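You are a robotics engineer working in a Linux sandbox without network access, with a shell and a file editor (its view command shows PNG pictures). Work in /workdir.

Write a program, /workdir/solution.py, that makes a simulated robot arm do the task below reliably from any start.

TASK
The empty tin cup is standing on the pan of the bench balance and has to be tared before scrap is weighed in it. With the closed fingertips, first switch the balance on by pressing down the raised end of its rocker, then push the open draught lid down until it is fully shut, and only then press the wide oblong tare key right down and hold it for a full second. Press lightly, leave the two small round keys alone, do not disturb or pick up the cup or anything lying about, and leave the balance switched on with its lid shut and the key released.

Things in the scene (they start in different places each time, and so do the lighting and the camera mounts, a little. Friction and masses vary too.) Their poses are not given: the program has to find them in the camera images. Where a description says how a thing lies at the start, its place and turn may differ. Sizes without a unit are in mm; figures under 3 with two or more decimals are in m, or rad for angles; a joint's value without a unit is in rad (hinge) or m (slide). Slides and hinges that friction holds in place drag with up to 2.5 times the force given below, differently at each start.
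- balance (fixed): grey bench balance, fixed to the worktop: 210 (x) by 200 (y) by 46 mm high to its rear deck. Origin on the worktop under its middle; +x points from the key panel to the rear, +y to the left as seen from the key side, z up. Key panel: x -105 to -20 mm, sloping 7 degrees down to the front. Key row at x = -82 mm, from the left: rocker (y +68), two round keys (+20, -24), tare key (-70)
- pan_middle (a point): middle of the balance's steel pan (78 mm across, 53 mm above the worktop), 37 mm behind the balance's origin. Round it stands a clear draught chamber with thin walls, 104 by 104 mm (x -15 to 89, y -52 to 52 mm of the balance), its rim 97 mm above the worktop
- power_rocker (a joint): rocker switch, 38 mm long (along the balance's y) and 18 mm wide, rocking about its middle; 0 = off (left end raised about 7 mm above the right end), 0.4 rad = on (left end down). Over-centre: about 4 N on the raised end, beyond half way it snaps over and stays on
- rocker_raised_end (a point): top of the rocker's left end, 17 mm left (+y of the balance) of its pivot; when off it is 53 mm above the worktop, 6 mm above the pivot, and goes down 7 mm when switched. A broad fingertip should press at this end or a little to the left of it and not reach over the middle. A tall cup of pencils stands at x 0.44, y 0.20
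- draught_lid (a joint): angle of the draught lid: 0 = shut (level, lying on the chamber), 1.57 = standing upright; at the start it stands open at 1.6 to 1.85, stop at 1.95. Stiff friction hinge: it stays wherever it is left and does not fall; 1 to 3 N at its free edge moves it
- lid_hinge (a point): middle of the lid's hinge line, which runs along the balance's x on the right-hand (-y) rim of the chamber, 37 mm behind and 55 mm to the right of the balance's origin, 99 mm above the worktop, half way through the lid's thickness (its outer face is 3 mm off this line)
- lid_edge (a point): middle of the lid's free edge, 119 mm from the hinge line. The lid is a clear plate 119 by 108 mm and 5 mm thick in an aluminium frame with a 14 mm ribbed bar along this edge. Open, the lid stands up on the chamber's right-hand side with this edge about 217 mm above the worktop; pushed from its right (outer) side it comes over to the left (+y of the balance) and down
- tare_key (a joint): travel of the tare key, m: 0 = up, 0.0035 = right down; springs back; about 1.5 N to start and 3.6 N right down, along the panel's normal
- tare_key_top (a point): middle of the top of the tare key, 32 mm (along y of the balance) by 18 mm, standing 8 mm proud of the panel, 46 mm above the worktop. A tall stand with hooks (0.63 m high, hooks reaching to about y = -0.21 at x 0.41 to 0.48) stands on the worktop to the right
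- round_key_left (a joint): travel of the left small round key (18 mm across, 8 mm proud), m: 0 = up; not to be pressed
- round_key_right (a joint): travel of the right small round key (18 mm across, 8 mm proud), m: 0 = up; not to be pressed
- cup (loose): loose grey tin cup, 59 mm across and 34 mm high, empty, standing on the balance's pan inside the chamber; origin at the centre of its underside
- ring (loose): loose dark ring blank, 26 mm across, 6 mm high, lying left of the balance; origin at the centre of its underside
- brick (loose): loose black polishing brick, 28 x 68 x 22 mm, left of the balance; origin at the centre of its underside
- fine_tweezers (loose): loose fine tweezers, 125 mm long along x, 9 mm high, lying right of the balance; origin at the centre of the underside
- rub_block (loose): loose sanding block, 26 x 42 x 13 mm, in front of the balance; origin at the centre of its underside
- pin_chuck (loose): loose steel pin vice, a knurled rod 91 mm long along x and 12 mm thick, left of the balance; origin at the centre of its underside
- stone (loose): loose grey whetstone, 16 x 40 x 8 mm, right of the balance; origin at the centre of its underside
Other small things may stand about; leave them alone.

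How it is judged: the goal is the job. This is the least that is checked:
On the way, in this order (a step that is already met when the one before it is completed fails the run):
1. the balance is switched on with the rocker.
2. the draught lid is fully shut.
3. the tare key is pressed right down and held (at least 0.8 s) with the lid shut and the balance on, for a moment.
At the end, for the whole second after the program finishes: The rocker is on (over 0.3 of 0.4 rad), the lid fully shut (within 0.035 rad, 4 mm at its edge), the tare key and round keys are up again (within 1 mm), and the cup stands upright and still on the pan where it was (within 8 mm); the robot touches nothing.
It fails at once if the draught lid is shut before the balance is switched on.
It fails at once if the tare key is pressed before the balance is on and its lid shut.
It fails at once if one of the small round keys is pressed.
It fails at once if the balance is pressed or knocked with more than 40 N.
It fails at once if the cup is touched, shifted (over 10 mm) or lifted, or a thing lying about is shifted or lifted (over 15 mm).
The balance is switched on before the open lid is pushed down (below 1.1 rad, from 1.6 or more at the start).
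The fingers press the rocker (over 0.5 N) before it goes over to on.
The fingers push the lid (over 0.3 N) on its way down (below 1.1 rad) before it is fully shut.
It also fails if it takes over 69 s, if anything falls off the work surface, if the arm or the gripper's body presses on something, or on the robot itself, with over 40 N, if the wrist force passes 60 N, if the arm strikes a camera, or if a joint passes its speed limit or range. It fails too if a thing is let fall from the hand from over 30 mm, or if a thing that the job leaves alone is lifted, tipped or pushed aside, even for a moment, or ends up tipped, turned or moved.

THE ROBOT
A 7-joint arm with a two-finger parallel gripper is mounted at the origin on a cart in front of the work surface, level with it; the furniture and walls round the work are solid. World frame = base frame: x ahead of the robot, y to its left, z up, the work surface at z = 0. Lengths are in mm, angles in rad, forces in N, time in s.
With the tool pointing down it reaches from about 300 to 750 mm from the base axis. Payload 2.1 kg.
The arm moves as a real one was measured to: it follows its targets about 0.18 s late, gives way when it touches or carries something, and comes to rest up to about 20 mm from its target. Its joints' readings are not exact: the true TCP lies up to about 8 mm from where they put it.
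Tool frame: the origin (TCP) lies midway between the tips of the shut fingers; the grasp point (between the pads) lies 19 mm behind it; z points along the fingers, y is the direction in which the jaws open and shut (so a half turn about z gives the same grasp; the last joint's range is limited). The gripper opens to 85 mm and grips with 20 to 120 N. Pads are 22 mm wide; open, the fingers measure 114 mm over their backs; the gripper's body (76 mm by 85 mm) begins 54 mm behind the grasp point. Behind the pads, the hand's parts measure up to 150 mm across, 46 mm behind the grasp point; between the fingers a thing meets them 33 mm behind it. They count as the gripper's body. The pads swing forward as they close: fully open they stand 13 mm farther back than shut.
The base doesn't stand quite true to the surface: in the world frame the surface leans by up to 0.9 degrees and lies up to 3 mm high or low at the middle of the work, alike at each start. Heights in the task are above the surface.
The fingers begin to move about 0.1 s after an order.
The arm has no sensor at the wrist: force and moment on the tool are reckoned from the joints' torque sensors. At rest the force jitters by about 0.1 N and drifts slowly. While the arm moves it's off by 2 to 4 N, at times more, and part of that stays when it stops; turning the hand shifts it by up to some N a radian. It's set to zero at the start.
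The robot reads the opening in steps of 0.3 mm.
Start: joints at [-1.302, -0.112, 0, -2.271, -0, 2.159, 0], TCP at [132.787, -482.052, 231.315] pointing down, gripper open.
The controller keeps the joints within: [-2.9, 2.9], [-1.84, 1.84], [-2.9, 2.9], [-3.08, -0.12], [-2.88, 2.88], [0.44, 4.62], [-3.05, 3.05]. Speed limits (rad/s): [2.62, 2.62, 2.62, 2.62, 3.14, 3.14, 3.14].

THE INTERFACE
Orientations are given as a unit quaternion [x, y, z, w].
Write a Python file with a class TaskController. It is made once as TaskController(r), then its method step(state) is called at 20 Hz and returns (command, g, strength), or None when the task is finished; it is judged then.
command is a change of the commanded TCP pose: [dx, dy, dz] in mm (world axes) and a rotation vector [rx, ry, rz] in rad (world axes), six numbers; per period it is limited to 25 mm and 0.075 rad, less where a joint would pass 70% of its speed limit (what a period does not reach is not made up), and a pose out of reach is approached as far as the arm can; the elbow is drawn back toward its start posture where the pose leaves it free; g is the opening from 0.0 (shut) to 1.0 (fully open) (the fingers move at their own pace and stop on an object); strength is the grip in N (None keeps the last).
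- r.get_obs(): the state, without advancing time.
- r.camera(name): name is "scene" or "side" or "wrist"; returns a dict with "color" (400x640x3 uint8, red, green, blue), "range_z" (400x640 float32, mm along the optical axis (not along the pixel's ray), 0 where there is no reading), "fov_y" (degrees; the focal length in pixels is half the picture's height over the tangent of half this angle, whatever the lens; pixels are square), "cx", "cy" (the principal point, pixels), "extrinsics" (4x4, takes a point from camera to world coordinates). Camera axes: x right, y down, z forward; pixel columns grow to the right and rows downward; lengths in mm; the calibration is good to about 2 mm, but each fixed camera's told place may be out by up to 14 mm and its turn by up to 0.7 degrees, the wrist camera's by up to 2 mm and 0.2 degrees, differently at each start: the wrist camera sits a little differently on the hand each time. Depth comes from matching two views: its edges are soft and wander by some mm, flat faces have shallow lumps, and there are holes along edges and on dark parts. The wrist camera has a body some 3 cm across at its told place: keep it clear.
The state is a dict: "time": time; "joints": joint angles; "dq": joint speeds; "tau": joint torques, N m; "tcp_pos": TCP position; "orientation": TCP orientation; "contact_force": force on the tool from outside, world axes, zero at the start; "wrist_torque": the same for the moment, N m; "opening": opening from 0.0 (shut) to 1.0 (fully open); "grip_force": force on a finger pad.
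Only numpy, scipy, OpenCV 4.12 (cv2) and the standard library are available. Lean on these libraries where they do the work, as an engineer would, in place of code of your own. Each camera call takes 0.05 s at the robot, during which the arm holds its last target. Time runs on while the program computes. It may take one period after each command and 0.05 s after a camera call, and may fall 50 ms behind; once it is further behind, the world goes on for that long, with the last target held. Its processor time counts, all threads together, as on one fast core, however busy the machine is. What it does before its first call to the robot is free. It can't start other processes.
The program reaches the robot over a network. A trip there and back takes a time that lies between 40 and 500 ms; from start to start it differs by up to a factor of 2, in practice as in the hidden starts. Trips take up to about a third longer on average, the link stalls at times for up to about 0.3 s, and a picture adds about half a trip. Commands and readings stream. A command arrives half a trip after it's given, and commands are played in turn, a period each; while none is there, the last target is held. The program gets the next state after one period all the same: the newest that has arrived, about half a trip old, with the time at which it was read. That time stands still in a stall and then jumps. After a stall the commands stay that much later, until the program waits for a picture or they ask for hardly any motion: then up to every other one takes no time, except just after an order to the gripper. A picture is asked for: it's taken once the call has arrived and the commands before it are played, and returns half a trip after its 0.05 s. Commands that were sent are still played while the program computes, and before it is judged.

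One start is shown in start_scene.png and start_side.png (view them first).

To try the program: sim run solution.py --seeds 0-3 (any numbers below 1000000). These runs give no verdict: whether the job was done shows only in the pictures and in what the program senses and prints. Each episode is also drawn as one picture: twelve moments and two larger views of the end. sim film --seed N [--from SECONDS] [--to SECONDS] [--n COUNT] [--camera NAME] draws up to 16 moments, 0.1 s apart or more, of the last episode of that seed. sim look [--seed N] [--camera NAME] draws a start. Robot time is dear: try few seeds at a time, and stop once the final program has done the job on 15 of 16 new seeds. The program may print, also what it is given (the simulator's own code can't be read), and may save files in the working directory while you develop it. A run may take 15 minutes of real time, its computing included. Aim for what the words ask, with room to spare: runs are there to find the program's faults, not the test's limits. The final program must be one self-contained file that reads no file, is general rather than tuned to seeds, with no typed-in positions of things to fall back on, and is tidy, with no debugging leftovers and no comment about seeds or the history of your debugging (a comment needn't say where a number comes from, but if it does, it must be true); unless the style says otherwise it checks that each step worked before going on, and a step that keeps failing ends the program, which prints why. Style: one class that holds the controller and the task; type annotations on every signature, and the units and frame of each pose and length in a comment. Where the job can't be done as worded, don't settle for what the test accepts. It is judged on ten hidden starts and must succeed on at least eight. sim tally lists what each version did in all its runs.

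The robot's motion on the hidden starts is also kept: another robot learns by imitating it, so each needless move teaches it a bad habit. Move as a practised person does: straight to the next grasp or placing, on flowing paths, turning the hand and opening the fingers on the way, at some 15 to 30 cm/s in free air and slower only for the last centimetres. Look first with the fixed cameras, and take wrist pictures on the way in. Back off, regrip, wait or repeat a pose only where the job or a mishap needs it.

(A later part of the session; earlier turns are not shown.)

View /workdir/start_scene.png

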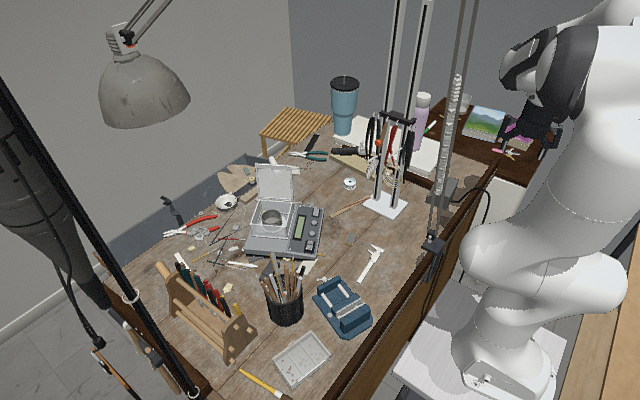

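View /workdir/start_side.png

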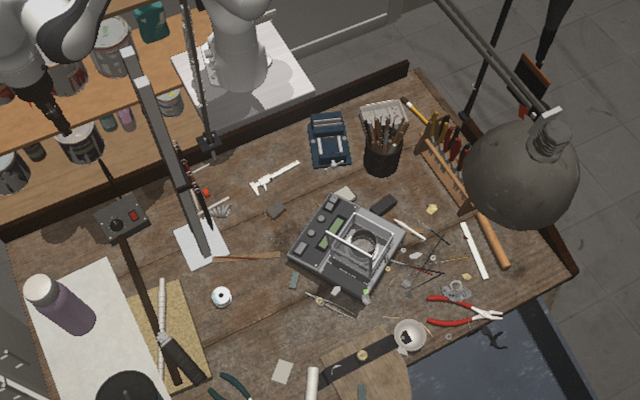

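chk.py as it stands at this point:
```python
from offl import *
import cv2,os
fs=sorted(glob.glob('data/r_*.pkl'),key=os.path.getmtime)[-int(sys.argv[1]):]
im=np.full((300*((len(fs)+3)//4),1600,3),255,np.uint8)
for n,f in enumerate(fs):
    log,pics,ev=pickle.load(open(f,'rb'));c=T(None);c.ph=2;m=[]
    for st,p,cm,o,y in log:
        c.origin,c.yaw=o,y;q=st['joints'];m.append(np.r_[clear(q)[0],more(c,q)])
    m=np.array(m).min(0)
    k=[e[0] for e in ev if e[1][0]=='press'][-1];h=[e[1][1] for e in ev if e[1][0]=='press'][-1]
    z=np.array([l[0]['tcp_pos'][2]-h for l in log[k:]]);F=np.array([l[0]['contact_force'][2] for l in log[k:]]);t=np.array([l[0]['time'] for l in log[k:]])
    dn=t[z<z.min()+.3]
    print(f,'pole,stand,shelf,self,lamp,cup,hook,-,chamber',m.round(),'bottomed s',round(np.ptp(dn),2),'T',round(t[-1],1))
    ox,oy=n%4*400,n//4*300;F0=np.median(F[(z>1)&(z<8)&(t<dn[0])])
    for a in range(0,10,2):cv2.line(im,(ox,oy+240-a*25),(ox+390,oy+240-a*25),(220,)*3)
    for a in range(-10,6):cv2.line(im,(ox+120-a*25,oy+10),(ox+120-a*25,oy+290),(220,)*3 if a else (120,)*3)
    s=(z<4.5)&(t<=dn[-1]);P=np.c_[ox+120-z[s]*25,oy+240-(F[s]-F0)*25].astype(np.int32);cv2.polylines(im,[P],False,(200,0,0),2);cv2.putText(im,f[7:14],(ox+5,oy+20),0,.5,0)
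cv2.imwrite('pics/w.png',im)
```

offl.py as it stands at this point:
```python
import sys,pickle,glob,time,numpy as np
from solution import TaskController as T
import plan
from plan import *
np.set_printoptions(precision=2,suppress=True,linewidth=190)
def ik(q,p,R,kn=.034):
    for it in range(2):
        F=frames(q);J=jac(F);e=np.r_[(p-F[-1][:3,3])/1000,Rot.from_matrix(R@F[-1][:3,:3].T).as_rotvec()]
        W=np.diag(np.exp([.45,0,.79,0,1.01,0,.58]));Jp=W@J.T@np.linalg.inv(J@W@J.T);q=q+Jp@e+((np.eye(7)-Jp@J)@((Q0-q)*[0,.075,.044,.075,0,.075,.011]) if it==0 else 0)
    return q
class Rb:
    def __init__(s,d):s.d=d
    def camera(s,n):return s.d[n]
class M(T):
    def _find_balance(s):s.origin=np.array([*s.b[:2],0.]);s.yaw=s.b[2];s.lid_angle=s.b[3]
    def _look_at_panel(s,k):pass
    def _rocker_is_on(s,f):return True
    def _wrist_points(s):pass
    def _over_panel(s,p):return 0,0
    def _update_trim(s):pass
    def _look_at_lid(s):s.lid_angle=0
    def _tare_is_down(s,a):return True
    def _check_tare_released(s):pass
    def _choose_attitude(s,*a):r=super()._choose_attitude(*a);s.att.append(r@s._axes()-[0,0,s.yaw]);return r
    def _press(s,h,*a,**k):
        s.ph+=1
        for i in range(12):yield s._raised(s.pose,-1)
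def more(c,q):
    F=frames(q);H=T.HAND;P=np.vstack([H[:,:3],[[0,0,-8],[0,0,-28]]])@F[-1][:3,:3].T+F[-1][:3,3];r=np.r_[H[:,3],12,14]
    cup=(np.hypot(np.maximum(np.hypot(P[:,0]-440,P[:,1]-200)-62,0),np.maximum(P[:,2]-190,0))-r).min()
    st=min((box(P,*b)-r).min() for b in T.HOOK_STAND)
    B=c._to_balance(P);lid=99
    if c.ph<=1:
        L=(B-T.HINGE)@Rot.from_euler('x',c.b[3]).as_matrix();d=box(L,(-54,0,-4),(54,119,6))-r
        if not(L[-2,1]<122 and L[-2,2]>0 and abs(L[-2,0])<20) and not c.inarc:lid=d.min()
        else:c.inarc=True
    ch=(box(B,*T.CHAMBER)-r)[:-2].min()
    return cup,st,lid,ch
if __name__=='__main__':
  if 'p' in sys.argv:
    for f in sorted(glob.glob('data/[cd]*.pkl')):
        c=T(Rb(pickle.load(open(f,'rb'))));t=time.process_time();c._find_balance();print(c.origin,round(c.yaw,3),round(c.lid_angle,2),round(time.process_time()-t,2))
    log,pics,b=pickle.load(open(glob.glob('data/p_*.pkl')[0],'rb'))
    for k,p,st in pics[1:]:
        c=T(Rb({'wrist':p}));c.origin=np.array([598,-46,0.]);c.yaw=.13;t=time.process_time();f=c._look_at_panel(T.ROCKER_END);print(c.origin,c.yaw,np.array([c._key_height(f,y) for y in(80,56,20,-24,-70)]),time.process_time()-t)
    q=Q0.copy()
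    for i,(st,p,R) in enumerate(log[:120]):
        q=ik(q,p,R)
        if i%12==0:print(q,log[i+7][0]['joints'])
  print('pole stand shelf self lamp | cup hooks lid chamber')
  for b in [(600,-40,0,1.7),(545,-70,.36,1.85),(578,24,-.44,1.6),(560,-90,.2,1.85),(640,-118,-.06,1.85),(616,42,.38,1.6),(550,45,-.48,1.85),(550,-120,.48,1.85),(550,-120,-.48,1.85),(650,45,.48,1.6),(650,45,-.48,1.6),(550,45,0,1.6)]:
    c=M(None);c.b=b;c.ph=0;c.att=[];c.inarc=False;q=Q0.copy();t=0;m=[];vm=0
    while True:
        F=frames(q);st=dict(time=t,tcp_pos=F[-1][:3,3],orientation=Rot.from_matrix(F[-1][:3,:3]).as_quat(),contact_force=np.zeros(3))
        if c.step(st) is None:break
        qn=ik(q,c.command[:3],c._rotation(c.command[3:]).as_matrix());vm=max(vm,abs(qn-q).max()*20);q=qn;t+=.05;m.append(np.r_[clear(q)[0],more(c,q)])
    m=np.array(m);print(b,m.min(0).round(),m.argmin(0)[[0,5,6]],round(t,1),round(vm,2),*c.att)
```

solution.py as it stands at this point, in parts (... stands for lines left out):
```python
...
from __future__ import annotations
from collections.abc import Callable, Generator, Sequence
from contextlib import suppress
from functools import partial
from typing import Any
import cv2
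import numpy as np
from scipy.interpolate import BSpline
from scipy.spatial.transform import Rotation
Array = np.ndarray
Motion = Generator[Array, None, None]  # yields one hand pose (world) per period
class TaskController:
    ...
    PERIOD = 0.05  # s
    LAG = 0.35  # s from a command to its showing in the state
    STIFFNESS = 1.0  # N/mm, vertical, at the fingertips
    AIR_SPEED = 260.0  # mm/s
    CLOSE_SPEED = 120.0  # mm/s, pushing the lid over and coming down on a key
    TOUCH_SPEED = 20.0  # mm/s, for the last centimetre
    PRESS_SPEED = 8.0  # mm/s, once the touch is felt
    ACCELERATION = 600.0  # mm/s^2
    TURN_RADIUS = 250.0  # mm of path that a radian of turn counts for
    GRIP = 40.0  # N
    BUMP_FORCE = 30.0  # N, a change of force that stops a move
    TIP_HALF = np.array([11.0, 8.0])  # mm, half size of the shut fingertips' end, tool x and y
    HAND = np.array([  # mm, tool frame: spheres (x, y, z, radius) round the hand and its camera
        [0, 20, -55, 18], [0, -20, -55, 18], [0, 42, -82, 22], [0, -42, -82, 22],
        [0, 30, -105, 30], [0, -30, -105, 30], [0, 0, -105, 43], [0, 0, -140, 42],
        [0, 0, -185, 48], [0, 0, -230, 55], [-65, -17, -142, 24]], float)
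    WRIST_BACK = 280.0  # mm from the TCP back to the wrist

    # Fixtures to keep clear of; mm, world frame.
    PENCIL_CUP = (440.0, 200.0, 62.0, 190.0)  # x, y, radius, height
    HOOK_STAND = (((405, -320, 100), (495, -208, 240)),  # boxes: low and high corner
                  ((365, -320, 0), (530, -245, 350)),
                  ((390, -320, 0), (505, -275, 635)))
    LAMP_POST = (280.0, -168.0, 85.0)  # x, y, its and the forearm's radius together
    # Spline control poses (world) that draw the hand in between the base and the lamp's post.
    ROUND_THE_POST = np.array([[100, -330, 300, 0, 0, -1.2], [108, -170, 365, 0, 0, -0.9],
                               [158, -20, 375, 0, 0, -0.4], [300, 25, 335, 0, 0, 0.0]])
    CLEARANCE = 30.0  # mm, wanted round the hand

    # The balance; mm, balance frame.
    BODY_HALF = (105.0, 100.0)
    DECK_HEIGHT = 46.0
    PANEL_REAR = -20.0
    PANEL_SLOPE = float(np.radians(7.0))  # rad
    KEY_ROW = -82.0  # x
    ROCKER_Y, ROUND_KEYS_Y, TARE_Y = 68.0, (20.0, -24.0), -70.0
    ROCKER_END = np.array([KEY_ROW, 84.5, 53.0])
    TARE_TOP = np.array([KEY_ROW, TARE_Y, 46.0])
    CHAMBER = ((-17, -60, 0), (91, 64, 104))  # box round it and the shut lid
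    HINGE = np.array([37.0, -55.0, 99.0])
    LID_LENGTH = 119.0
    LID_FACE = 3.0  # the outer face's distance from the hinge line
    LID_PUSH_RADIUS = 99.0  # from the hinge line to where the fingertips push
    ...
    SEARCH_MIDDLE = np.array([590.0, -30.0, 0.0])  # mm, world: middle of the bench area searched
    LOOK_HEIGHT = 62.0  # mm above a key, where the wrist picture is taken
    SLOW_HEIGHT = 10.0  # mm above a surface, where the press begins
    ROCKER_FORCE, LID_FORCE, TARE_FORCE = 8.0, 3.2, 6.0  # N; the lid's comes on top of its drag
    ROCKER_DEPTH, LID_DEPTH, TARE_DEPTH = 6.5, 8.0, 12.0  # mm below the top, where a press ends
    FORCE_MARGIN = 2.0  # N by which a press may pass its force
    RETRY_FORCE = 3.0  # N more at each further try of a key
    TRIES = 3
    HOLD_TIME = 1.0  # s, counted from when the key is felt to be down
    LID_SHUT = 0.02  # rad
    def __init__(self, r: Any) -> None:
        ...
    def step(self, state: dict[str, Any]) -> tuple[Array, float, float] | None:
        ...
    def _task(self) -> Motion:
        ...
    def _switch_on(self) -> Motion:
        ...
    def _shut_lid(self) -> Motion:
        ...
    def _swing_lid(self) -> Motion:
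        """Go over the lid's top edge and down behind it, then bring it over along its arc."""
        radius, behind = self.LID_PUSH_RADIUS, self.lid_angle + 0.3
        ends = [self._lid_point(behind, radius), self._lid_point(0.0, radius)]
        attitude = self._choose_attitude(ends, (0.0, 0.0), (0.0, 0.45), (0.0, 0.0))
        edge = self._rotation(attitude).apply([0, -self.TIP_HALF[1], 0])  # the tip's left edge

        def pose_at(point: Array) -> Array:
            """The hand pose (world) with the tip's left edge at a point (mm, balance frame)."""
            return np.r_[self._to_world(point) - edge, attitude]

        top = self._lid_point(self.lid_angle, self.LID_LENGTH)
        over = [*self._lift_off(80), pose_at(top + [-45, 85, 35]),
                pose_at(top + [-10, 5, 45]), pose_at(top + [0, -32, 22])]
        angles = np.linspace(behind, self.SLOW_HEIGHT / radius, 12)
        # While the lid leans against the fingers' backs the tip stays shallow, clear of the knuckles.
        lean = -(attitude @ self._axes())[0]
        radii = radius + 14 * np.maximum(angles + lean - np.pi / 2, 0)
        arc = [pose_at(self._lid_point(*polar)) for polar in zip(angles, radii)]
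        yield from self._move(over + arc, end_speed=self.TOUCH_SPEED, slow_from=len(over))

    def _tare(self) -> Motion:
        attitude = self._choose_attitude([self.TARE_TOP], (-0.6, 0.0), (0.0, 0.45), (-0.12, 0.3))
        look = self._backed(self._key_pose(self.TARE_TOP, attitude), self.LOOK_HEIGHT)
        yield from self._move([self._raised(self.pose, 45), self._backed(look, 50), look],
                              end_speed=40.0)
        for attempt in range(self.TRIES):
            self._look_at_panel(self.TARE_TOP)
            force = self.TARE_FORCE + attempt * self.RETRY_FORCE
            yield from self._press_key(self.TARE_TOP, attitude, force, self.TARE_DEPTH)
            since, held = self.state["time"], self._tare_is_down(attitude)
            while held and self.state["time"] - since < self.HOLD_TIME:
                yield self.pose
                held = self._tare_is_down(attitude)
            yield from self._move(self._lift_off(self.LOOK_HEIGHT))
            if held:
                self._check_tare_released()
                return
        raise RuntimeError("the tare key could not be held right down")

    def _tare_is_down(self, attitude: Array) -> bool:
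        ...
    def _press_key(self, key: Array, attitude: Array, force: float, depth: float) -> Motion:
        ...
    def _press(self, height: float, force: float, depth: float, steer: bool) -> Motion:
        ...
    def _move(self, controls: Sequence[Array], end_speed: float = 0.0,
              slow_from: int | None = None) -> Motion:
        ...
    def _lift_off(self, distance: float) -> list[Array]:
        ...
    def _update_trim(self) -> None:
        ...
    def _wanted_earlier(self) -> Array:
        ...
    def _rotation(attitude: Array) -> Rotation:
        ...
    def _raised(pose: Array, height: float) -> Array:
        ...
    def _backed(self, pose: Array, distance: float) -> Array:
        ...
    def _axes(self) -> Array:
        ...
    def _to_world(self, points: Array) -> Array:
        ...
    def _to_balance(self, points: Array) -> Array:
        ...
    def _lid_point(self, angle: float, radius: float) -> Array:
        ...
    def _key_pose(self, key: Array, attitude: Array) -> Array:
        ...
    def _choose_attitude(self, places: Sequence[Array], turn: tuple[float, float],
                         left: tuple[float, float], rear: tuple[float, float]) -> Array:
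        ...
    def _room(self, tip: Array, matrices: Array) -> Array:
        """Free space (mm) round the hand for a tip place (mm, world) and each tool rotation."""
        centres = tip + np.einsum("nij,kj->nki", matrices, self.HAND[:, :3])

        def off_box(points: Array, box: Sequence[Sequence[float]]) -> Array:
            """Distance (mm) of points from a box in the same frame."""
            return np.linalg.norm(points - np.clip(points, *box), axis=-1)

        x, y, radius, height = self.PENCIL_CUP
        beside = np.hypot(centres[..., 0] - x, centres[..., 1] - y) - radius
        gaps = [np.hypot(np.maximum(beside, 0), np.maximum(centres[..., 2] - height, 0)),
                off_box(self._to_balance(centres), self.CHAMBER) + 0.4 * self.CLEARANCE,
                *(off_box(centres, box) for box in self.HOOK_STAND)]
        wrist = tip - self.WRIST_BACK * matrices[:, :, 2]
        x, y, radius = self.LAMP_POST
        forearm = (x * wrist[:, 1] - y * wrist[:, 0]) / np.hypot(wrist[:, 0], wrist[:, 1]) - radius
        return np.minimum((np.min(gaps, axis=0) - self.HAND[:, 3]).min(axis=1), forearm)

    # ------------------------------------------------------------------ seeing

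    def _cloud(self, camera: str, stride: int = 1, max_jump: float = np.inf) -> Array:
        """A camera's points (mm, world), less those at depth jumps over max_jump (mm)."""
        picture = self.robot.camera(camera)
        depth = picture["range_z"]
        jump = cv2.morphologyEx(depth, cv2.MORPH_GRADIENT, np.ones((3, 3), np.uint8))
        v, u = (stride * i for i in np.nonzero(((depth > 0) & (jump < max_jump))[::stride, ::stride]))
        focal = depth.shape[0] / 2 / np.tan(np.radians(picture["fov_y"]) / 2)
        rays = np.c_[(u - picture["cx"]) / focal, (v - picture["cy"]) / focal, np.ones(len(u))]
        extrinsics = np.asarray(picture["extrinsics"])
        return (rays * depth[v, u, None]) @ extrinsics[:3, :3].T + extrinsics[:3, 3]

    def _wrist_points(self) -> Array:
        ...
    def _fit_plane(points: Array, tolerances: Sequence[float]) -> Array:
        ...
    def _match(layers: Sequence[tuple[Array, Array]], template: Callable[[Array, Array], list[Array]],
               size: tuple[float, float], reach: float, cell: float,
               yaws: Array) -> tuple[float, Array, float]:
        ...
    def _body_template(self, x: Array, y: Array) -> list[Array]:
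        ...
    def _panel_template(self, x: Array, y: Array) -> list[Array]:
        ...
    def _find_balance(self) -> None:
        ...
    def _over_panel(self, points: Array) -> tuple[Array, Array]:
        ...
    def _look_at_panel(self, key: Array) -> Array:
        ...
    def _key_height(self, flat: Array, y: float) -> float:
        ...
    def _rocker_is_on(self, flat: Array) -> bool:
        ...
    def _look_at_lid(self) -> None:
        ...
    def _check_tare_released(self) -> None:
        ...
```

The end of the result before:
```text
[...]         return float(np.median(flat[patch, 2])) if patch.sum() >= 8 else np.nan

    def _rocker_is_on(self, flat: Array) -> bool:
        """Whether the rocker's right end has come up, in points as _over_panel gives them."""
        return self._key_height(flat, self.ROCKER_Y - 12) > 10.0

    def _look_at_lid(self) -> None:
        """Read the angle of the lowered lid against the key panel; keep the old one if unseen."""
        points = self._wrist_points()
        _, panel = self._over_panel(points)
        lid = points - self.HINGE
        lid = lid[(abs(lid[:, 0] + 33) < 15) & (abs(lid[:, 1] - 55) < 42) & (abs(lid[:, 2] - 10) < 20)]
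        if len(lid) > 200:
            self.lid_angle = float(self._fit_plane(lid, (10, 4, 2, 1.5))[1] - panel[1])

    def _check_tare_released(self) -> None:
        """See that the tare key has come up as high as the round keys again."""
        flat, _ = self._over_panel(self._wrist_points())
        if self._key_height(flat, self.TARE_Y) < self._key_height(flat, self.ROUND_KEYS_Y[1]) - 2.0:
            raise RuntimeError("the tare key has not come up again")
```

```bash
cd /workdir; python3 - <<'E'
from offl import *
log,pics,ev=pickle.load(open('data/r_1112.19.pkl','rb'))
for i,(st,p,cm,o,y) in enumerate(log):
    c=clear(st['joints'])
    if c[0][0]<22 and i%6==0:print(i,c[0][0].round(),c[1],st['joints'],st['tcp_pos'])
s=open('solution.py').read()
def rep(a,b):
    global s
    assert s.count(a)==1,(s.count(a),a)
    s=s.replace(a,b)
rep("""        wrist = tip - self.WRIST_BACK * matrices[:, :, 2]
        x, y, radius = self.LAMP_POST
        forearm = (x * wrist[:, 1] - y * wrist[:, 0]) / np.hypot(wrist[:, 0], wrist[:, 1]) - radius
        return np.minimum((np.min(gaps, axis=0) - self.HAND[:, 3]).min(axis=1), forearm)
""",'''        return np.minimum((np.min(gaps, axis=0) - self.HAND[:, 3]).min(axis=1),
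                          self._room_at_post(tip - self.WRIST_BACK * matrices[:, :, 2]))

    def _room_at_post(self, wrists: Array) -> Array:
        """Free space (mm) between the lamp's post and the arm for each wrist place (mm, world)."""
        x, y, radius = self.LAMP_POST
        reach = np.hypot(wrists[:, 0], wrists[:, 1])
        along = (x * wrists[:, 0] + y * wrists[:, 1]) / reach  # the post, from the arm's plane
        aside = (x * wrists[:, 1] - y * wrists[:, 0]) / reach
        out, up = reach - self.WRIST_OFFSET, wrists[:, 2] - self.SHOULDER_HEIGHT
        span = np.hypot(out, up)
        cosine = (self.UPPER_ARM ** 2 + span ** 2 - self.FOREARM ** 2) / (2 * self.UPPER_ARM * span)
        elbow = self.UPPER_ARM * np.cos(np.arctan2(up, out) + np.arccos(np.clip(cosine, -1, 1)))
        return np.minimum(aside, np.hypot(along - elbow, aside - self.ELBOW_BULGE)) - radius
''')
rep("""    WRIST_BACK = 280.0  # mm from the TCP back to the wrist
""","""    WRIST_BACK, WRIST_OFFSET = 280.0, 88.0  # mm from the TCP back to the wrist, then to the forearm
    SHOULDER_HEIGHT, UPPER_ARM, FOREARM = 333.0, 327.0, 393.0  # mm
    ELBOW_BULGE = 60.0  # mm to the right of the arm's plane
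""")
rep("its and the forearm's radius together","its and the arm's radius together")
open('solution.py','w').write(s)
s=open('offl.py').read().replace("(600,-40,0,1.7),","(600,-40,0,1.7),(668,-58,.02,1.65),(665,-118,0,1.85),(665,-118,.4,1.85),(665,-118,-.4,1.85),(665,0,0,1.85),")
open('offl.py','w').write(s)
E
python3 offl.py | grep -v Done
```

```text
174 8.0 3 [-0.16  0.57 -0.03 -1.36 -0.1   1.94 -0.15] [ 701.03 -160.32  216.71]
180 9.0 3 [-0.14  0.59 -0.03 -1.37 -0.1   1.96 -0.15] [ 707.24 -143.93  200.83]
186 18.0 3 [-0.09  0.59 -0.03 -1.38 -0.1   1.97 -0.11] [ 709.08 -112.41  198.15]
pole stand shelf self lamp | cup hooks lid chamber
(600, -40, 0, 1.7) [41. 42. 27. 92. 88. 51. 41. 20. 31.] [261  99 229] 13.8 0.88 [0. 0. 0.] [-0.11  0.    0.  ] [-0.06  0.04  0.  ]
(668, -58, 0.02, 1.65) [30. 71. 27. 92. -7. 90. 71. 15. 25.] [269 115 237] 14.2 0.98 [0. 0. 0.] [-0.45 -0.    0.  ] [-0.11 -0.07  0.  ]
(665, -118, 0, 1.85) [ 10.  38.  27.  92.  36. 143.  38.   7.  25.] [155 115 239] 14.3 1.06 [0. 0. 0.] [-0.45  0.    0.  ] [-0.34 -0.07  0.  ]
(665, -118, 0.4, 1.85) [-22.  23.  27.  92.  78. 170.  23.   7.  25.] [273  96 239] 14.3 0.9 [0. 0. 0.] [-0.45  0.    0.  ] [-0.45 -0.07 -0.15]
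(665, -118, -0.4, 1.85) [  7.  41.  27.  92.  92. 122.  35.  16.  30.] [159 117 239] 14.3 1.3 [0. 0. 0.] [-0.17 -0.    0.  ] [-0.17 -0.07  0.  ]
(665, 0, 0, 1.85) [ 40. 109.  27.  92. -31.  37. 104.  11.  26.] [273 115 229] 14.4 0.98 [0. 0. 0.] [-0.39  0.    0.  ] [ 0.   -0.01  0.  ]
(545, -70, 0.36, 1.85) [ 37.  16.  27.  92. 155.  95.  15.  15.  19.] [262  84 230] 13.8 0.84 [0. 0. 0.] [-0.23 -0.    0.  ] [-0.34  0.25  0.  ]
(578, 24, -0.44, 1.6) [ 43. 102.  27.  92.  38.  22.  95.  24.  22.] [ 19 118 157] 14.2 1.04 [-0.    0.35 -0.2 ] [0. 0. 0.] [ 0.   -0.02  0.  ]
(560, -90, 0.2, 1.85) [ 34.  10.  27.  92. 129.  99.  10.  13.  14.] [147  85 231] 13.9 0.84 [0. 0. 0.] [-0.34 -0.    0.  ] [-0.39  0.3   0.  ]
(640, -118, -0.06, 1.85) [ 12.  20.  27.  92.  82. 129.  23.  13.  28.] [153 113 236] 14.1 0.91 [0. 0. 0.] [-0.28  0.    0.  ] [-0.28  0.04  0.  ]
(616, 42, 0.38, 1.6) [ 39. 119.  27.  92.  50.  23. 113.  23.  30.] [152 102 244] 13.9 1.02 [ 0.2  0.2 -0.2] [0. 0. 0.] [-0.   -0.01  0.  ]
(550, 45, -0.48, 1.85) [43. 85. 27. 92. 42.  6. 77. 20. 18.] [ 19 118 158] 14.4 1.04 [-0.   0.4 -0.2] [0. 0. 0.] [ 0.   -0.02  0.  ]
(550, -120, 0.48, 1.85) [  1. -12.  27.  92. 185. 138. -12.  11.  17.] [266 200 234] 14.0 0.84 [0.   0.05 0.  ] [-0.39  0.    0.  ] [-0.23  0.3   0.  ]
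(550, -120, -0.48, 1.85) [ -1. -23.  27.  92. 132.  76. -30.  13.  28.] [149 111 146] 14.1 1.06 [0. 0. 0.] [-0.28  0.    0.  ] [-0.23 -0.12 -0.15]
(650, 45, 0.48, 1.6) [ 33. 125.  27.  92.  18.  29. 123.  22.  31.] [263 103 231] 13.9 0.96 [0.02 0.   0.  ] [-0.11 -0.    0.  ] [-0.06 -0.02  0.  ]
(650, 45, -0.48, 1.6) [ 43. 148.  27.  92.  27.  37. 150.  23.  33.] [ 19 119 154] 14.1 1.08 [0. 0. 0.] [0. 0. 0.] [ 0.   -0.02  0.  ]
(550, 45, 0, 1.6) [ 43. 116.  27.  92.  82.  -8. 119.  23.  14.] [ 19 102 233] 14.0 1.11 [ 0.2  0.4 -0.2] [0. 0. 0.] [ 0.   -0.01  0.  ]
```

```bash
cd /workdir; python3 - <<'E'
s=open('solution.py').read()
def rep(a,b):
    global s
    assert s.count(a)==1,(s.count(a),a)
    s=s.replace(a,b)
rep("[0, 0, -230, 55], [-65","[0, 0, -230, 55], [0, 0, -300, 55], [-65")
rep("    LAMP_POST =","    LAMP_SHADE = (800.0, 190.0, 100.0, 455.0)  # x, y, radius, height of its rim\n    LAMP_POST =")
a=s.index("        x, y, radius, height = self.PENCIL_CUP");b=s.index("                off_box(self._to_balance(centres)")
s=s[:a]+'''        def off_cylinder(cylinder: Sequence[float], free_side: float) -> Array:
            """Distance (mm) from an upright cylinder (world), free above (+1) or below (-1) its end."""
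            x, y, radius, end = cylinder
            beside = np.hypot(centres[..., 0] - x, centres[..., 1] - y) - radius
            return np.hypot(np.maximum(beside, 0), np.maximum(free_side * (centres[..., 2] - end), 0))

        gaps = [off_cylinder(self.PENCIL_CUP, 1), off_cylinder(self.LAMP_SHADE, -1),
'''+s[b:]
rep("""        ends = [self._lid_point(behind, radius), self._lid_point(0.0, radius)]
        attitude = self._choose_attitude(ends, (0.0, 0.0), (0.0, 0.45), (0.0, 0.0))
        edge = self._rotation(attitude).apply([0, -self.TIP_HALF[1], 0])  # the tip's left edge
""","""        top = self._lid_point(self.lid_angle, self.LID_LENGTH)
        places = [top + [0, 45, 25], *(self._lid_point(angle, radius) for angle in (behind, 0.8, 0.0))]
        attitude = self._choose_attitude(places, (0.0, 0.0), (0.0, 0.36), (-0.2, 0.12))
        left, rear, _ = attitude @ self._axes() * [-1, 1, 0]
        # The lower part of the tip's left edge does the pushing (mm from the TCP, world axes).
        edge = self._rotation(attitude).apply(np.r_[self.TIP_HALF * [np.tanh(rear / 0.15), -1], 0])
""")
rep("""        top = self._lid_point(self.lid_angle, self.LID_LENGTH)
        over""","        over")
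rep("        lean = -(attitude @ self._axes())[0]\n","")
rep("angles + lean -","angles + left -")
rep("(0.0, 0.45), (-0.12, 0.3))","(0.0, 0.45), (-0.2, 0.3))")
open('solution.py','w').write(s)
E
python3 offl.py | grep -v Done; cat solution.py hook.py > dev.py; sim run dev.py --seeds 13; python3 chk.py 1
```

```text
pole stand shelf self lamp | cup hooks lid chamber
(600, -40, 0, 1.7) [39. 42. 27. 92. 93. 51. 41. 20. 32.] [147  99 229] 13.8 0.88 [0. 0. 0.] [-0.09  0.    0.  ] [-0.06  0.05  0.  ]
(668, -58, 0.02, 1.65) [27. 71. 27. 92. 88. 90. 71. 20. 32.] [155 115 231] 14.0 0.9 [0. 0. 0.] [-0.13 -0.2   0.  ] [-0.11 -0.08  0.  ]
(665, -118, 0, 1.85) [ 10.  37.  27.  92.  86. 143.  38.   9.  27.] [273 115 239] 14.3 0.9 [0. 0. 0.] [-0.36 -0.2   0.  ] [-0.34 -0.08  0.  ]
(665, -118, 0.4, 1.85) [-25.  22.  27.  92. 135. 170.  22.   9.  27.] [273  96 240] 14.3 0.88 [0. 0. 0.] [-0.36 -0.2   0.  ] [-0.45 -0.07 -0.15]
(665, -118, -0.4, 1.85) [ 30.  41.  27.  92.  57. 122.  35.   9.  27.] [276 117 242] 14.4 0.99 [0. 0. 0.] [-0.36 -0.2   0.  ] [-0.17 -0.08  0.  ]
(665, 0, 0, 1.85) [ 28. 109.  27.  92.  59.  37. 104.  18.  33.] [155 115 226] 14.2 0.89 [0. 0. 0.] [-0.04 -0.16  0.  ] [ 0.   -0.01  0.  ]
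(545, -70, 0.36, 1.85) [ 35.  18.  27.  92. 132.  95.  19.  16.  23.] [145  84 230] 13.8 0.89 [0. 0. 0.] [-0.14  0.12  0.  ] [-0.45  0.18  0.  ]
(578, 24, -0.44, 1.6) [ 43. 102.  27.  92.  38.  22.  95.  24.  22.] [ 19 118 157] 14.2 1.04 [-0.    0.35 -0.2 ] [0. 0. 0.] [ 0.   -0.01  0.  ]
(560, -90, 0.2, 1.85) [ 31.  10.  27.  92. 118.  99.  10.  13.  14.] [146  85 230] 13.8 0.84 [0. 0. 0.] [-0.27  0.08  0.  ] [-0.39  0.3   0.  ]
(640, -118, -0.06, 1.85) [ 19.  23.  27.  92.  81. 129.  26.  12.  27.] [270 113 237] 14.2 0.91 [0. 0. 0.] [-0.36 -0.12  0.  ] [-0.34 -0.01  0.  ]
(616, 42, 0.38, 1.6) [ 39. 119.  27.  92.  50.  23. 114.  23.  30.] [152 102 244] 13.9 1.02 [ 0.2  0.2 -0.2] [0. 0. 0.] [ 0.   -0.01  0.  ]
(550, 45, -0.48, 1.85) [43. 85. 27. 92. 42.  6. 77. 20. 18.] [ 19 118 158] 14.4 1.04 [-0.   0.4 -0.2] [0. 0. 0.] [-0.   -0.01  0.  ]
(550, -120, 0.48, 1.85) [  2. -12.  27.  92. 157. 146. -12.  13.  17.] [264 199 232] 13.9 0.84 [0.   0.05 0.  ] [-0.32  0.12  0.  ] [-0.23  0.3   0.  ]
(550, -120, -0.48, 1.85) [ 11. -22.  27.  92. 126.  76. -22.   9.  27.] [151 111 146] 14.1 0.9 [0. 0. 0.] [-0.36 -0.2   0.  ] [-0.23 -0.14 -0.15]
(650, 45, 0.48, 1.6) [ 33. 125.  27.  92.  40.  29. 123.  23.  33.] [264 103 232] 13.9 0.94 [0.02 0.   0.  ] [-0.05 -0.08  0.  ] [-0.06 -0.01  0.  ]
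(650, 45, -0.48, 1.6) [ 43. 148.  27.  92.  35.  37. 149.  22.  33.] [ 19 119 155] 14.2 0.88 [0. 0. 0.] [ 0.   -0.12  0.  ] [-0.   -0.01  0.  ]
(550, 45, 0, 1.6) [ 43. 116.  27.  92.  82.  -8. 119.  23.  14.] [ 19 102 233] 14.0 1.11 [ 0.2  0.4 -0.2] [0. 0. 0.] [ 0.   -0.01  0.  ]
seed 13: ran (19.74 s)
  peaks (forces smoothed over 0.04 s; joint_speed as a share of its limit): {'wrist_N': 10.44, 'joint_speed': 0.35}
  printed:
    [0 t=0.00] coarse [650.0, -60.0, 0.0] -0.027 1.633
    [0 t=0.00] att [0.0, 0.0, 0.0] room 56.0
    [91 t=4.90] panel [668.0, -58.3, 6.6] 0.018 score 0.705 shift [18.0, -1.5] h [12.0, 7.5, 6.5, 6.7, 7.1]
    [102 t=5.65] press 60.48
    [133 t=7.20] pressed F -0.727 dz -7.136 xyerr [1.1, -0.6, 6.7] trim [9.4, -1.6, 0.0]
    [133 t=7.20] rocker 12.051
    [133 t=7.20] att [-0.18, -0.16, 0.0] room 30.0
    [205 t=11.13] press 108.607
    [228 t=12.28] pressed F 4.096 dz -0.521 xyerr [2.7, -0.9, 6.2] trim [0.0, 0.0, 0.0]
    [228 t=12.28] lid 0.005
    [228 t=12.28] att [-0.11, -0.01, 0.0] room 30.0
    [251 t=13.64] panel [660.5, -61.4, 6.0] 0.018 score 0.859 shift [-7.5, -3.0] h [7.6, 12.4, 6.7, 6.8, 6.7]
    [263 t=14.44] press 53.607
    [305 t=16.54] pressed F 6.204 dz -6.337 xyerr [-1.2, 0.3, 10.2] trim [2.5, -1.2, 0.0]
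    Done: balance on, lid shut, tare key held and released.
    id 1112.19
seed 13 drawn, picture: /workdir/pics/film_30_13.png
1 run
data/r_1112.19.pkl pole,stand,shelf,self,lamp,cup,hook,-,chamber [27. 65. 26. 96. 70. 90. 67. 99. 30.] bottomed s 1.9 T 18.2
```

```bash
cd /workdir; awk 'length>110' solution.py; sim run solution.py --seeds 100-107
```

```text
seed 100: ran (19.57 s)
  peaks (forces smoothed over 0.04 s; joint_speed as a share of its limit): {'wrist_N': 10.17, 'joint_speed': 0.35}
  printed:
    Done: balance on, lid shut, tare key held and released.
seed 101: ran (20.17 s, 0.05 s of it while the program computed)
  peaks (forces smoothed over 0.04 s; joint_speed as a share of its limit): {'wrist_N': 9.17, 'joint_speed': 0.35}
  printed:
    Done: balance on, lid shut, tare key held and released.
seed 102: ran (19.55 s, 0.06 s of it while the program computed)
  peaks (forces smoothed over 0.04 s; joint_speed as a share of its limit): {'wrist_N': 12.11, 'joint_speed': 0.34}
  printed:
    Done: balance on, lid shut, tare key held and released.
seed 103: ran (20.35 s, 0.05 s of it while the program computed)
  peaks (forces smoothed over 0.04 s; joint_speed as a share of its limit): {'wrist_N': 11.65, 'joint_speed': 0.35}
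  printed:
    Done: balance on, lid shut, tare key held and released.
seed 104: ran (19.4 s)
  peaks (forces smoothed over 0.04 s; joint_speed as a share of its limit): {'wrist_N': 10.99, 'joint_speed': 0.35}
  printed:
    Done: balance on, lid shut, tare key held and released.
seed 105: ran (20.02 s, 0.05 s of it while the program computed)
  peaks (forces smoothed over 0.04 s; joint_speed as a share of its limit): {'wrist_N': 10.47, 'joint_speed': 0.34}
  printed:
    Done: balance on, lid shut, tare key held and released.
seed 106: ran (19.92 s)
  peaks (forces smoothed over 0.04 s; joint_speed as a share of its limit): {'wrist_N': 10.14, 'joint_speed': 0.34}
  printed:
    Done: balance on, lid shut, tare key held and released.
seed 107: ran (19.12 s, 0.12 s of it while the program computed)
  peaks (forces smoothed over 0.04 s; joint_speed as a share of its limit): {'wrist_N': 11.15, 'joint_speed': 0.35}
  printed:
    Done: balance on, lid shut, tare key held and released.
seed 100 drawn, picture: /workdir/pics/film_38_100.png
seed 101 drawn, picture: /workdir/pics/film_38_101.png
seed 102 drawn, picture: /workdir/pics/film_38_102.png
seed 103 drawn, picture: /workdir/pics/film_38_103.png
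seed 104 drawn, picture: /workdir/pics/film_38_104.png
seed 105 drawn, picture: /workdir/pics/film_38_105.png
seed 106 drawn, picture: /workdir/pics/film_38_106.png
seed 107 drawn, picture: /workdir/pics/film_38_107.png
8 run
```

```bash
cd /workdir; sim run solution.py --seeds 108-115 | grep -v drawn; python3 - <<'E'
import cv2,glob,numpy as np
for name,r in(('a',range(100,108)),('b',range(108,116))):
    t=[]
    for s in r:
        im=cv2.imread(glob.glob(f'pics/film_*_{s}.png')[0])[675:];w=cv2.resize(im[:,:600],(440,330));x=cv2.resize(im[140:390,780:1080],(396,330),interpolation=cv2.INTER_CUBIC);o=np.hstack([w,x]);cv2.putText(o,str(s),(450,25),0,.8,(0,255,255),2);t.append(o)
    cv2.imwrite(f'pics/end_{name}.png',np.vstack([np.hstack(t[i:i+2]) for i in range(0,8,2)]))
E
```

View /workdir/pics/end_a.png

View /workdir/pics/end_b.png

```text
seed 108: ran (19.37 s, 0.05 s of it while the program computed)
  peaks (forces smoothed over 0.04 s; joint_speed as a share of its limit): {'wrist_N': 11.57, 'joint_speed': 0.35}
  printed:
    Done: balance on, lid shut, tare key held and released.
seed 109: ran (18.86 s)
  peaks (forces smoothed over 0.04 s; joint_speed as a share of its limit): {'wrist_N': 10.11, 'joint_speed': 0.35}
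  printed:
    Done: balance on, lid shut, tare key held and released.
seed 110: ran (19.75 s, 0.07 s of it while the program computed)
  peaks (forces smoothed over 0.04 s; joint_speed as a share of its limit): {'wrist_N': 10.76, 'joint_speed': 0.35}
  printed:
    Done: balance on, lid shut, tare key held and released.
seed 111: ran (19.18 s, 0.05 s of it while the program computed)
  peaks (forces smoothed over 0.04 s; joint_speed as a share of its limit): {'wrist_N': 9.05, 'joint_speed': 0.4}
  printed:
    Done: balance on, lid shut, tare key held and released.
seed 112: ran (18.99 s, 0.05 s of it while the program computed)
  peaks (forces smoothed over 0.04 s; joint_speed as a share of its limit): {'wrist_N': 9.43, 'joint_speed': 0.38}
  printed:
    Done: balance on, lid shut, tare key held and released.
seed 113: ran (20.08 s, 0.05 s of it while the program computed)
  peaks (forces smoothed over 0.04 s; joint_speed as a share of its limit): {'wrist_N': 11.1, 'joint_speed': 0.35}
  printed:
    Done: balance on, lid shut, tare key held and released.
seed 114: ran (19.6 s, 0.07 s of it while the program computed)
  peaks (forces smoothed over 0.04 s; joint_speed as a share of its limit): {'wrist_N': 10.99, 'joint_speed': 0.35}
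  printed:
    Done: balance on, lid shut, tare key held and released.
seed 115: ran (19.24 s, 0.06 s of it while the program computed)
  peaks (forces smoothed over 0.04 s; joint_speed as a share of its limit): {'wrist_N': 12.38, 'joint_speed': 0.35}
  printed:
    Done: balance on, lid shut, tare key held and released.
8 run
```

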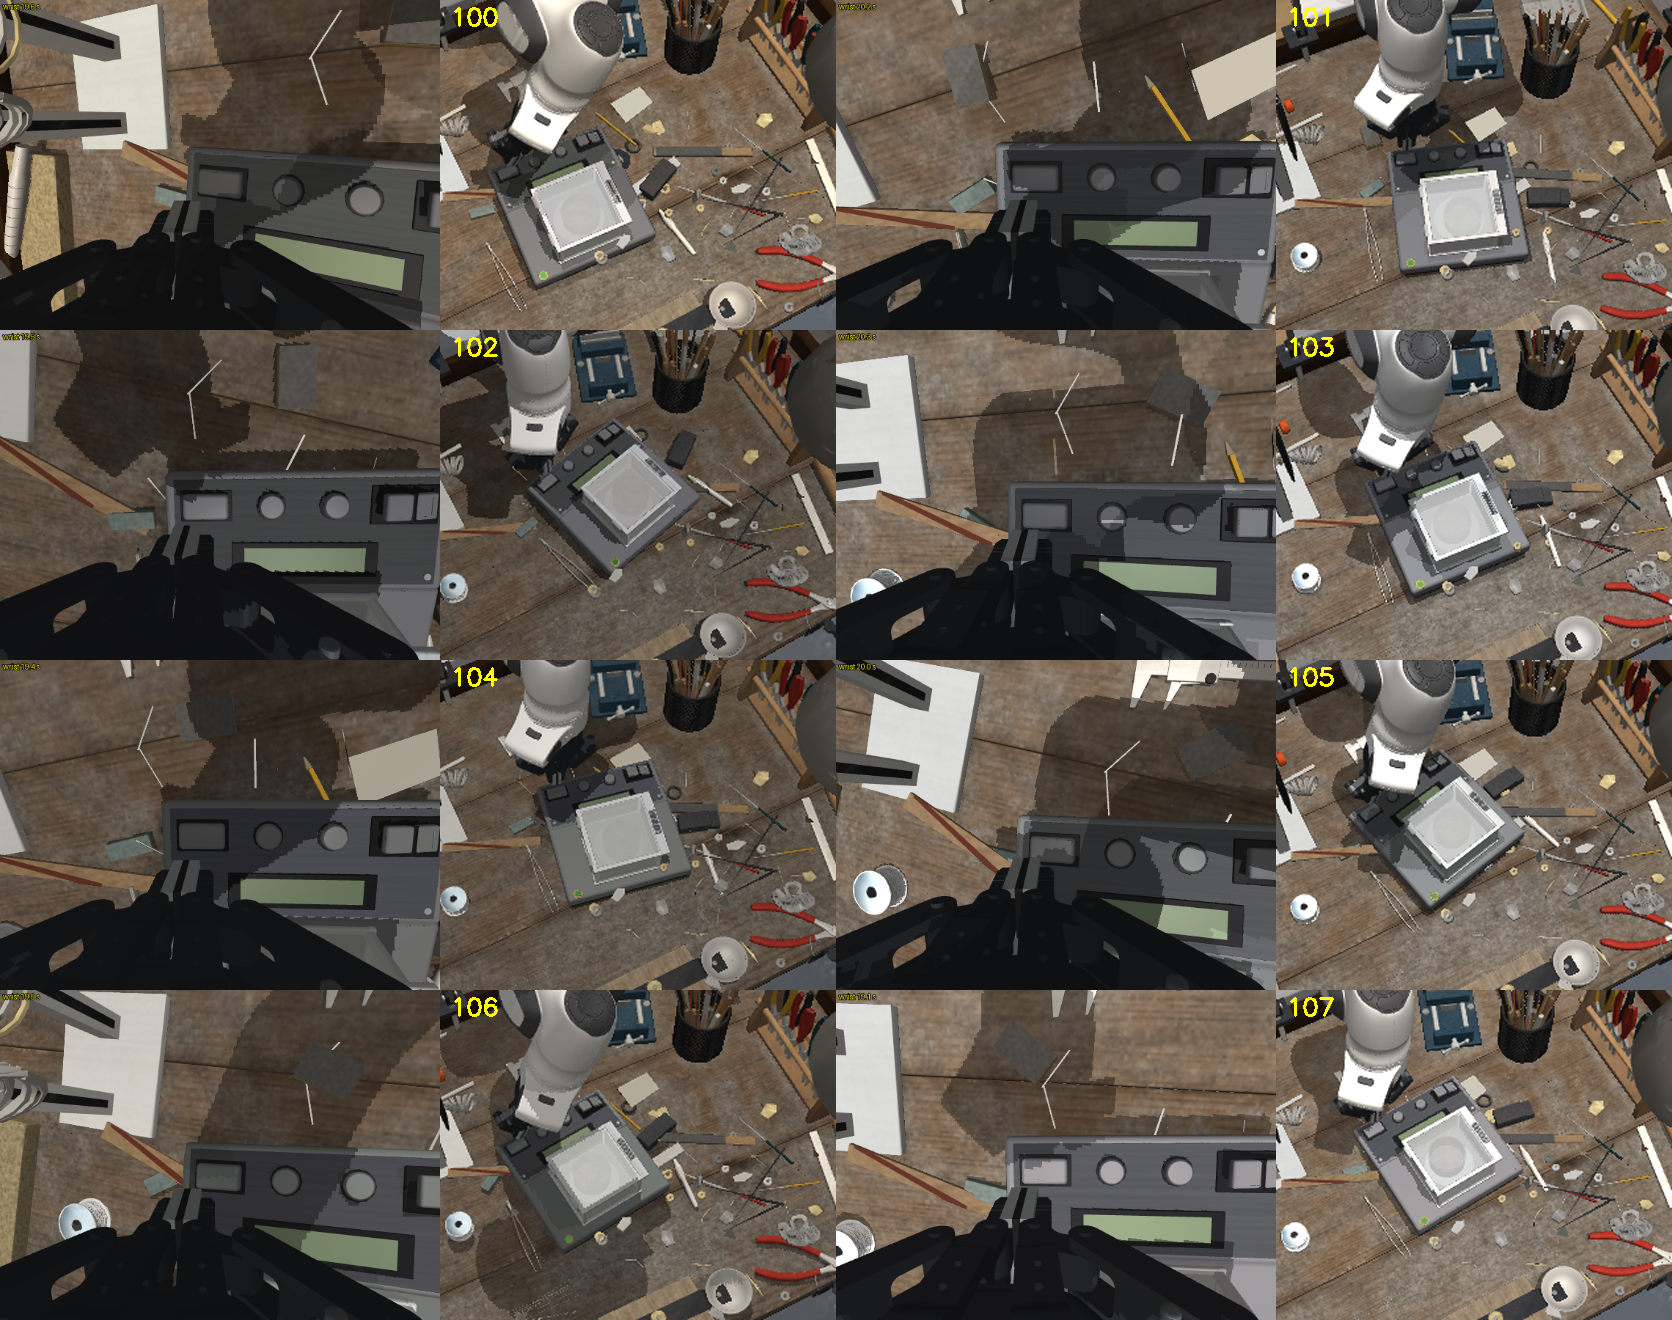

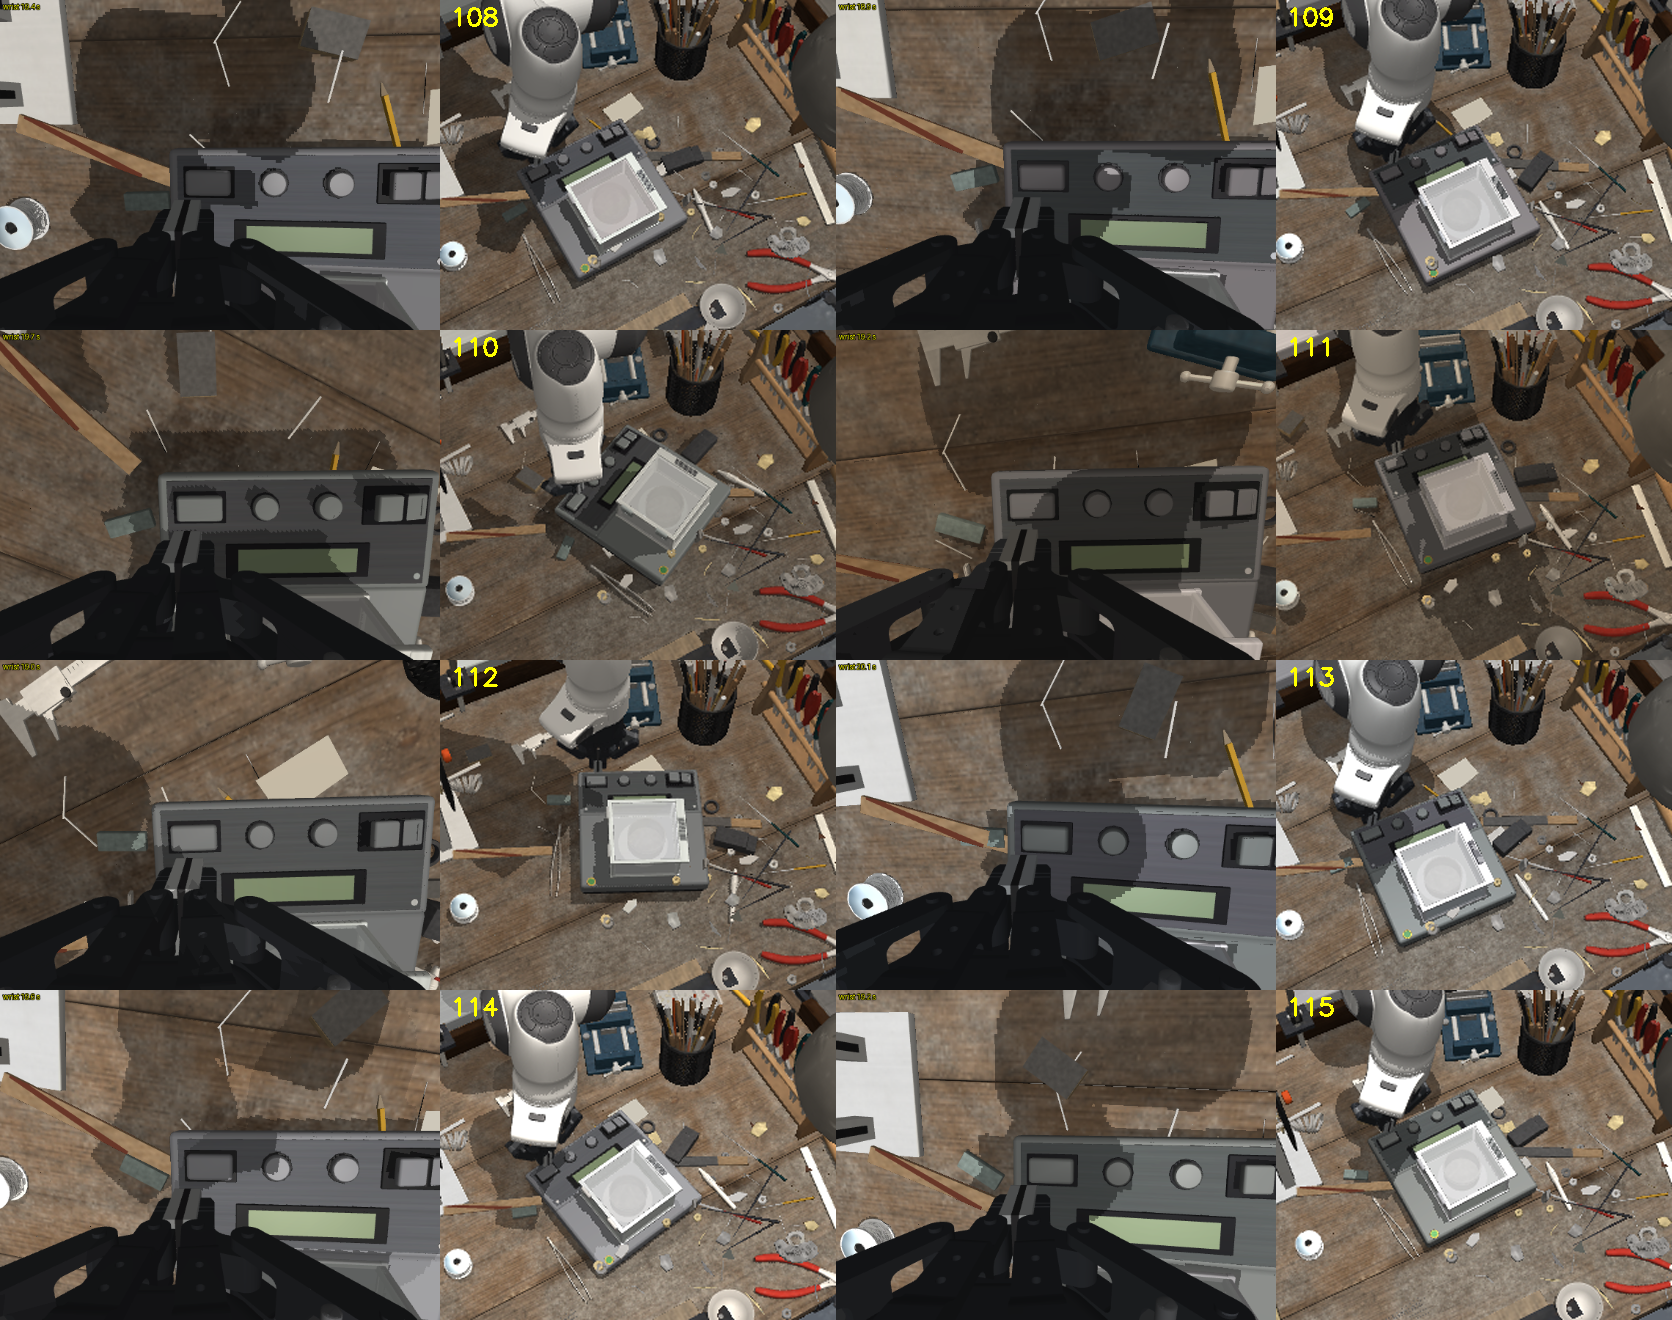

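```bash
cd /workdir; sim tally; grep -nEi "seed|pickle|open\(|debug" solution.py; mkdir -p dev && mv cap.py coarse.py chk.py dev.py fitik.py hook.py kin.py offl.py plan.py probe.py prof.py tr.py v?.py viz.py data dev/; rm -rf __pycache__; ls
```

```text
version 1, cap.py: 4 runs, on seeds 0-3; peak wrist force 0 N, highest fall 0 mm, largest shift of a thing to be left alone 2 mm
version 2, probe.py: 1 runs, on seeds 0; peak wrist force 1 N, highest fall 0 mm, largest shift of a thing to be left alone 1 mm
version 3, cap.py: 10 runs, on seeds 4-13; peak wrist force 0 N, highest fall 0 mm, largest shift of a thing to be left alone 1 mm
version 4, dev.py: 1 runs, on seeds 0; peak wrist force 8 N, highest fall 0 mm, largest shift of a thing to be left alone 1 mm
version 5, dev.py: 4 runs, on seeds 1-4; peak wrist force 12 N, highest fall 0 mm, largest shift of a thing to be left alone 2 mm
version 6, dev.py: 6 runs, on seeds 5-10; peak wrist force 12 N, highest fall 0 mm, largest shift of a thing to be left alone 1 mm
version 7, dev.py: 3 runs, on seeds 11-13; peak wrist force 12 N, highest fall 0 mm, largest shift of a thing to be left alone 1 mm
version 8, dev.py: 1 runs, on seeds 13; peak wrist force 10 N, highest fall 0 mm, largest shift of a thing to be left alone 1 mm
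version 9, solution.py as it stands: 16 runs, on seeds 100-115; peak wrist force 12 N, highest fall 0 mm, largest shift of a thing to be left alone 2 mm
dev
pics
solution.py
start_scene.png
start_side.png
```

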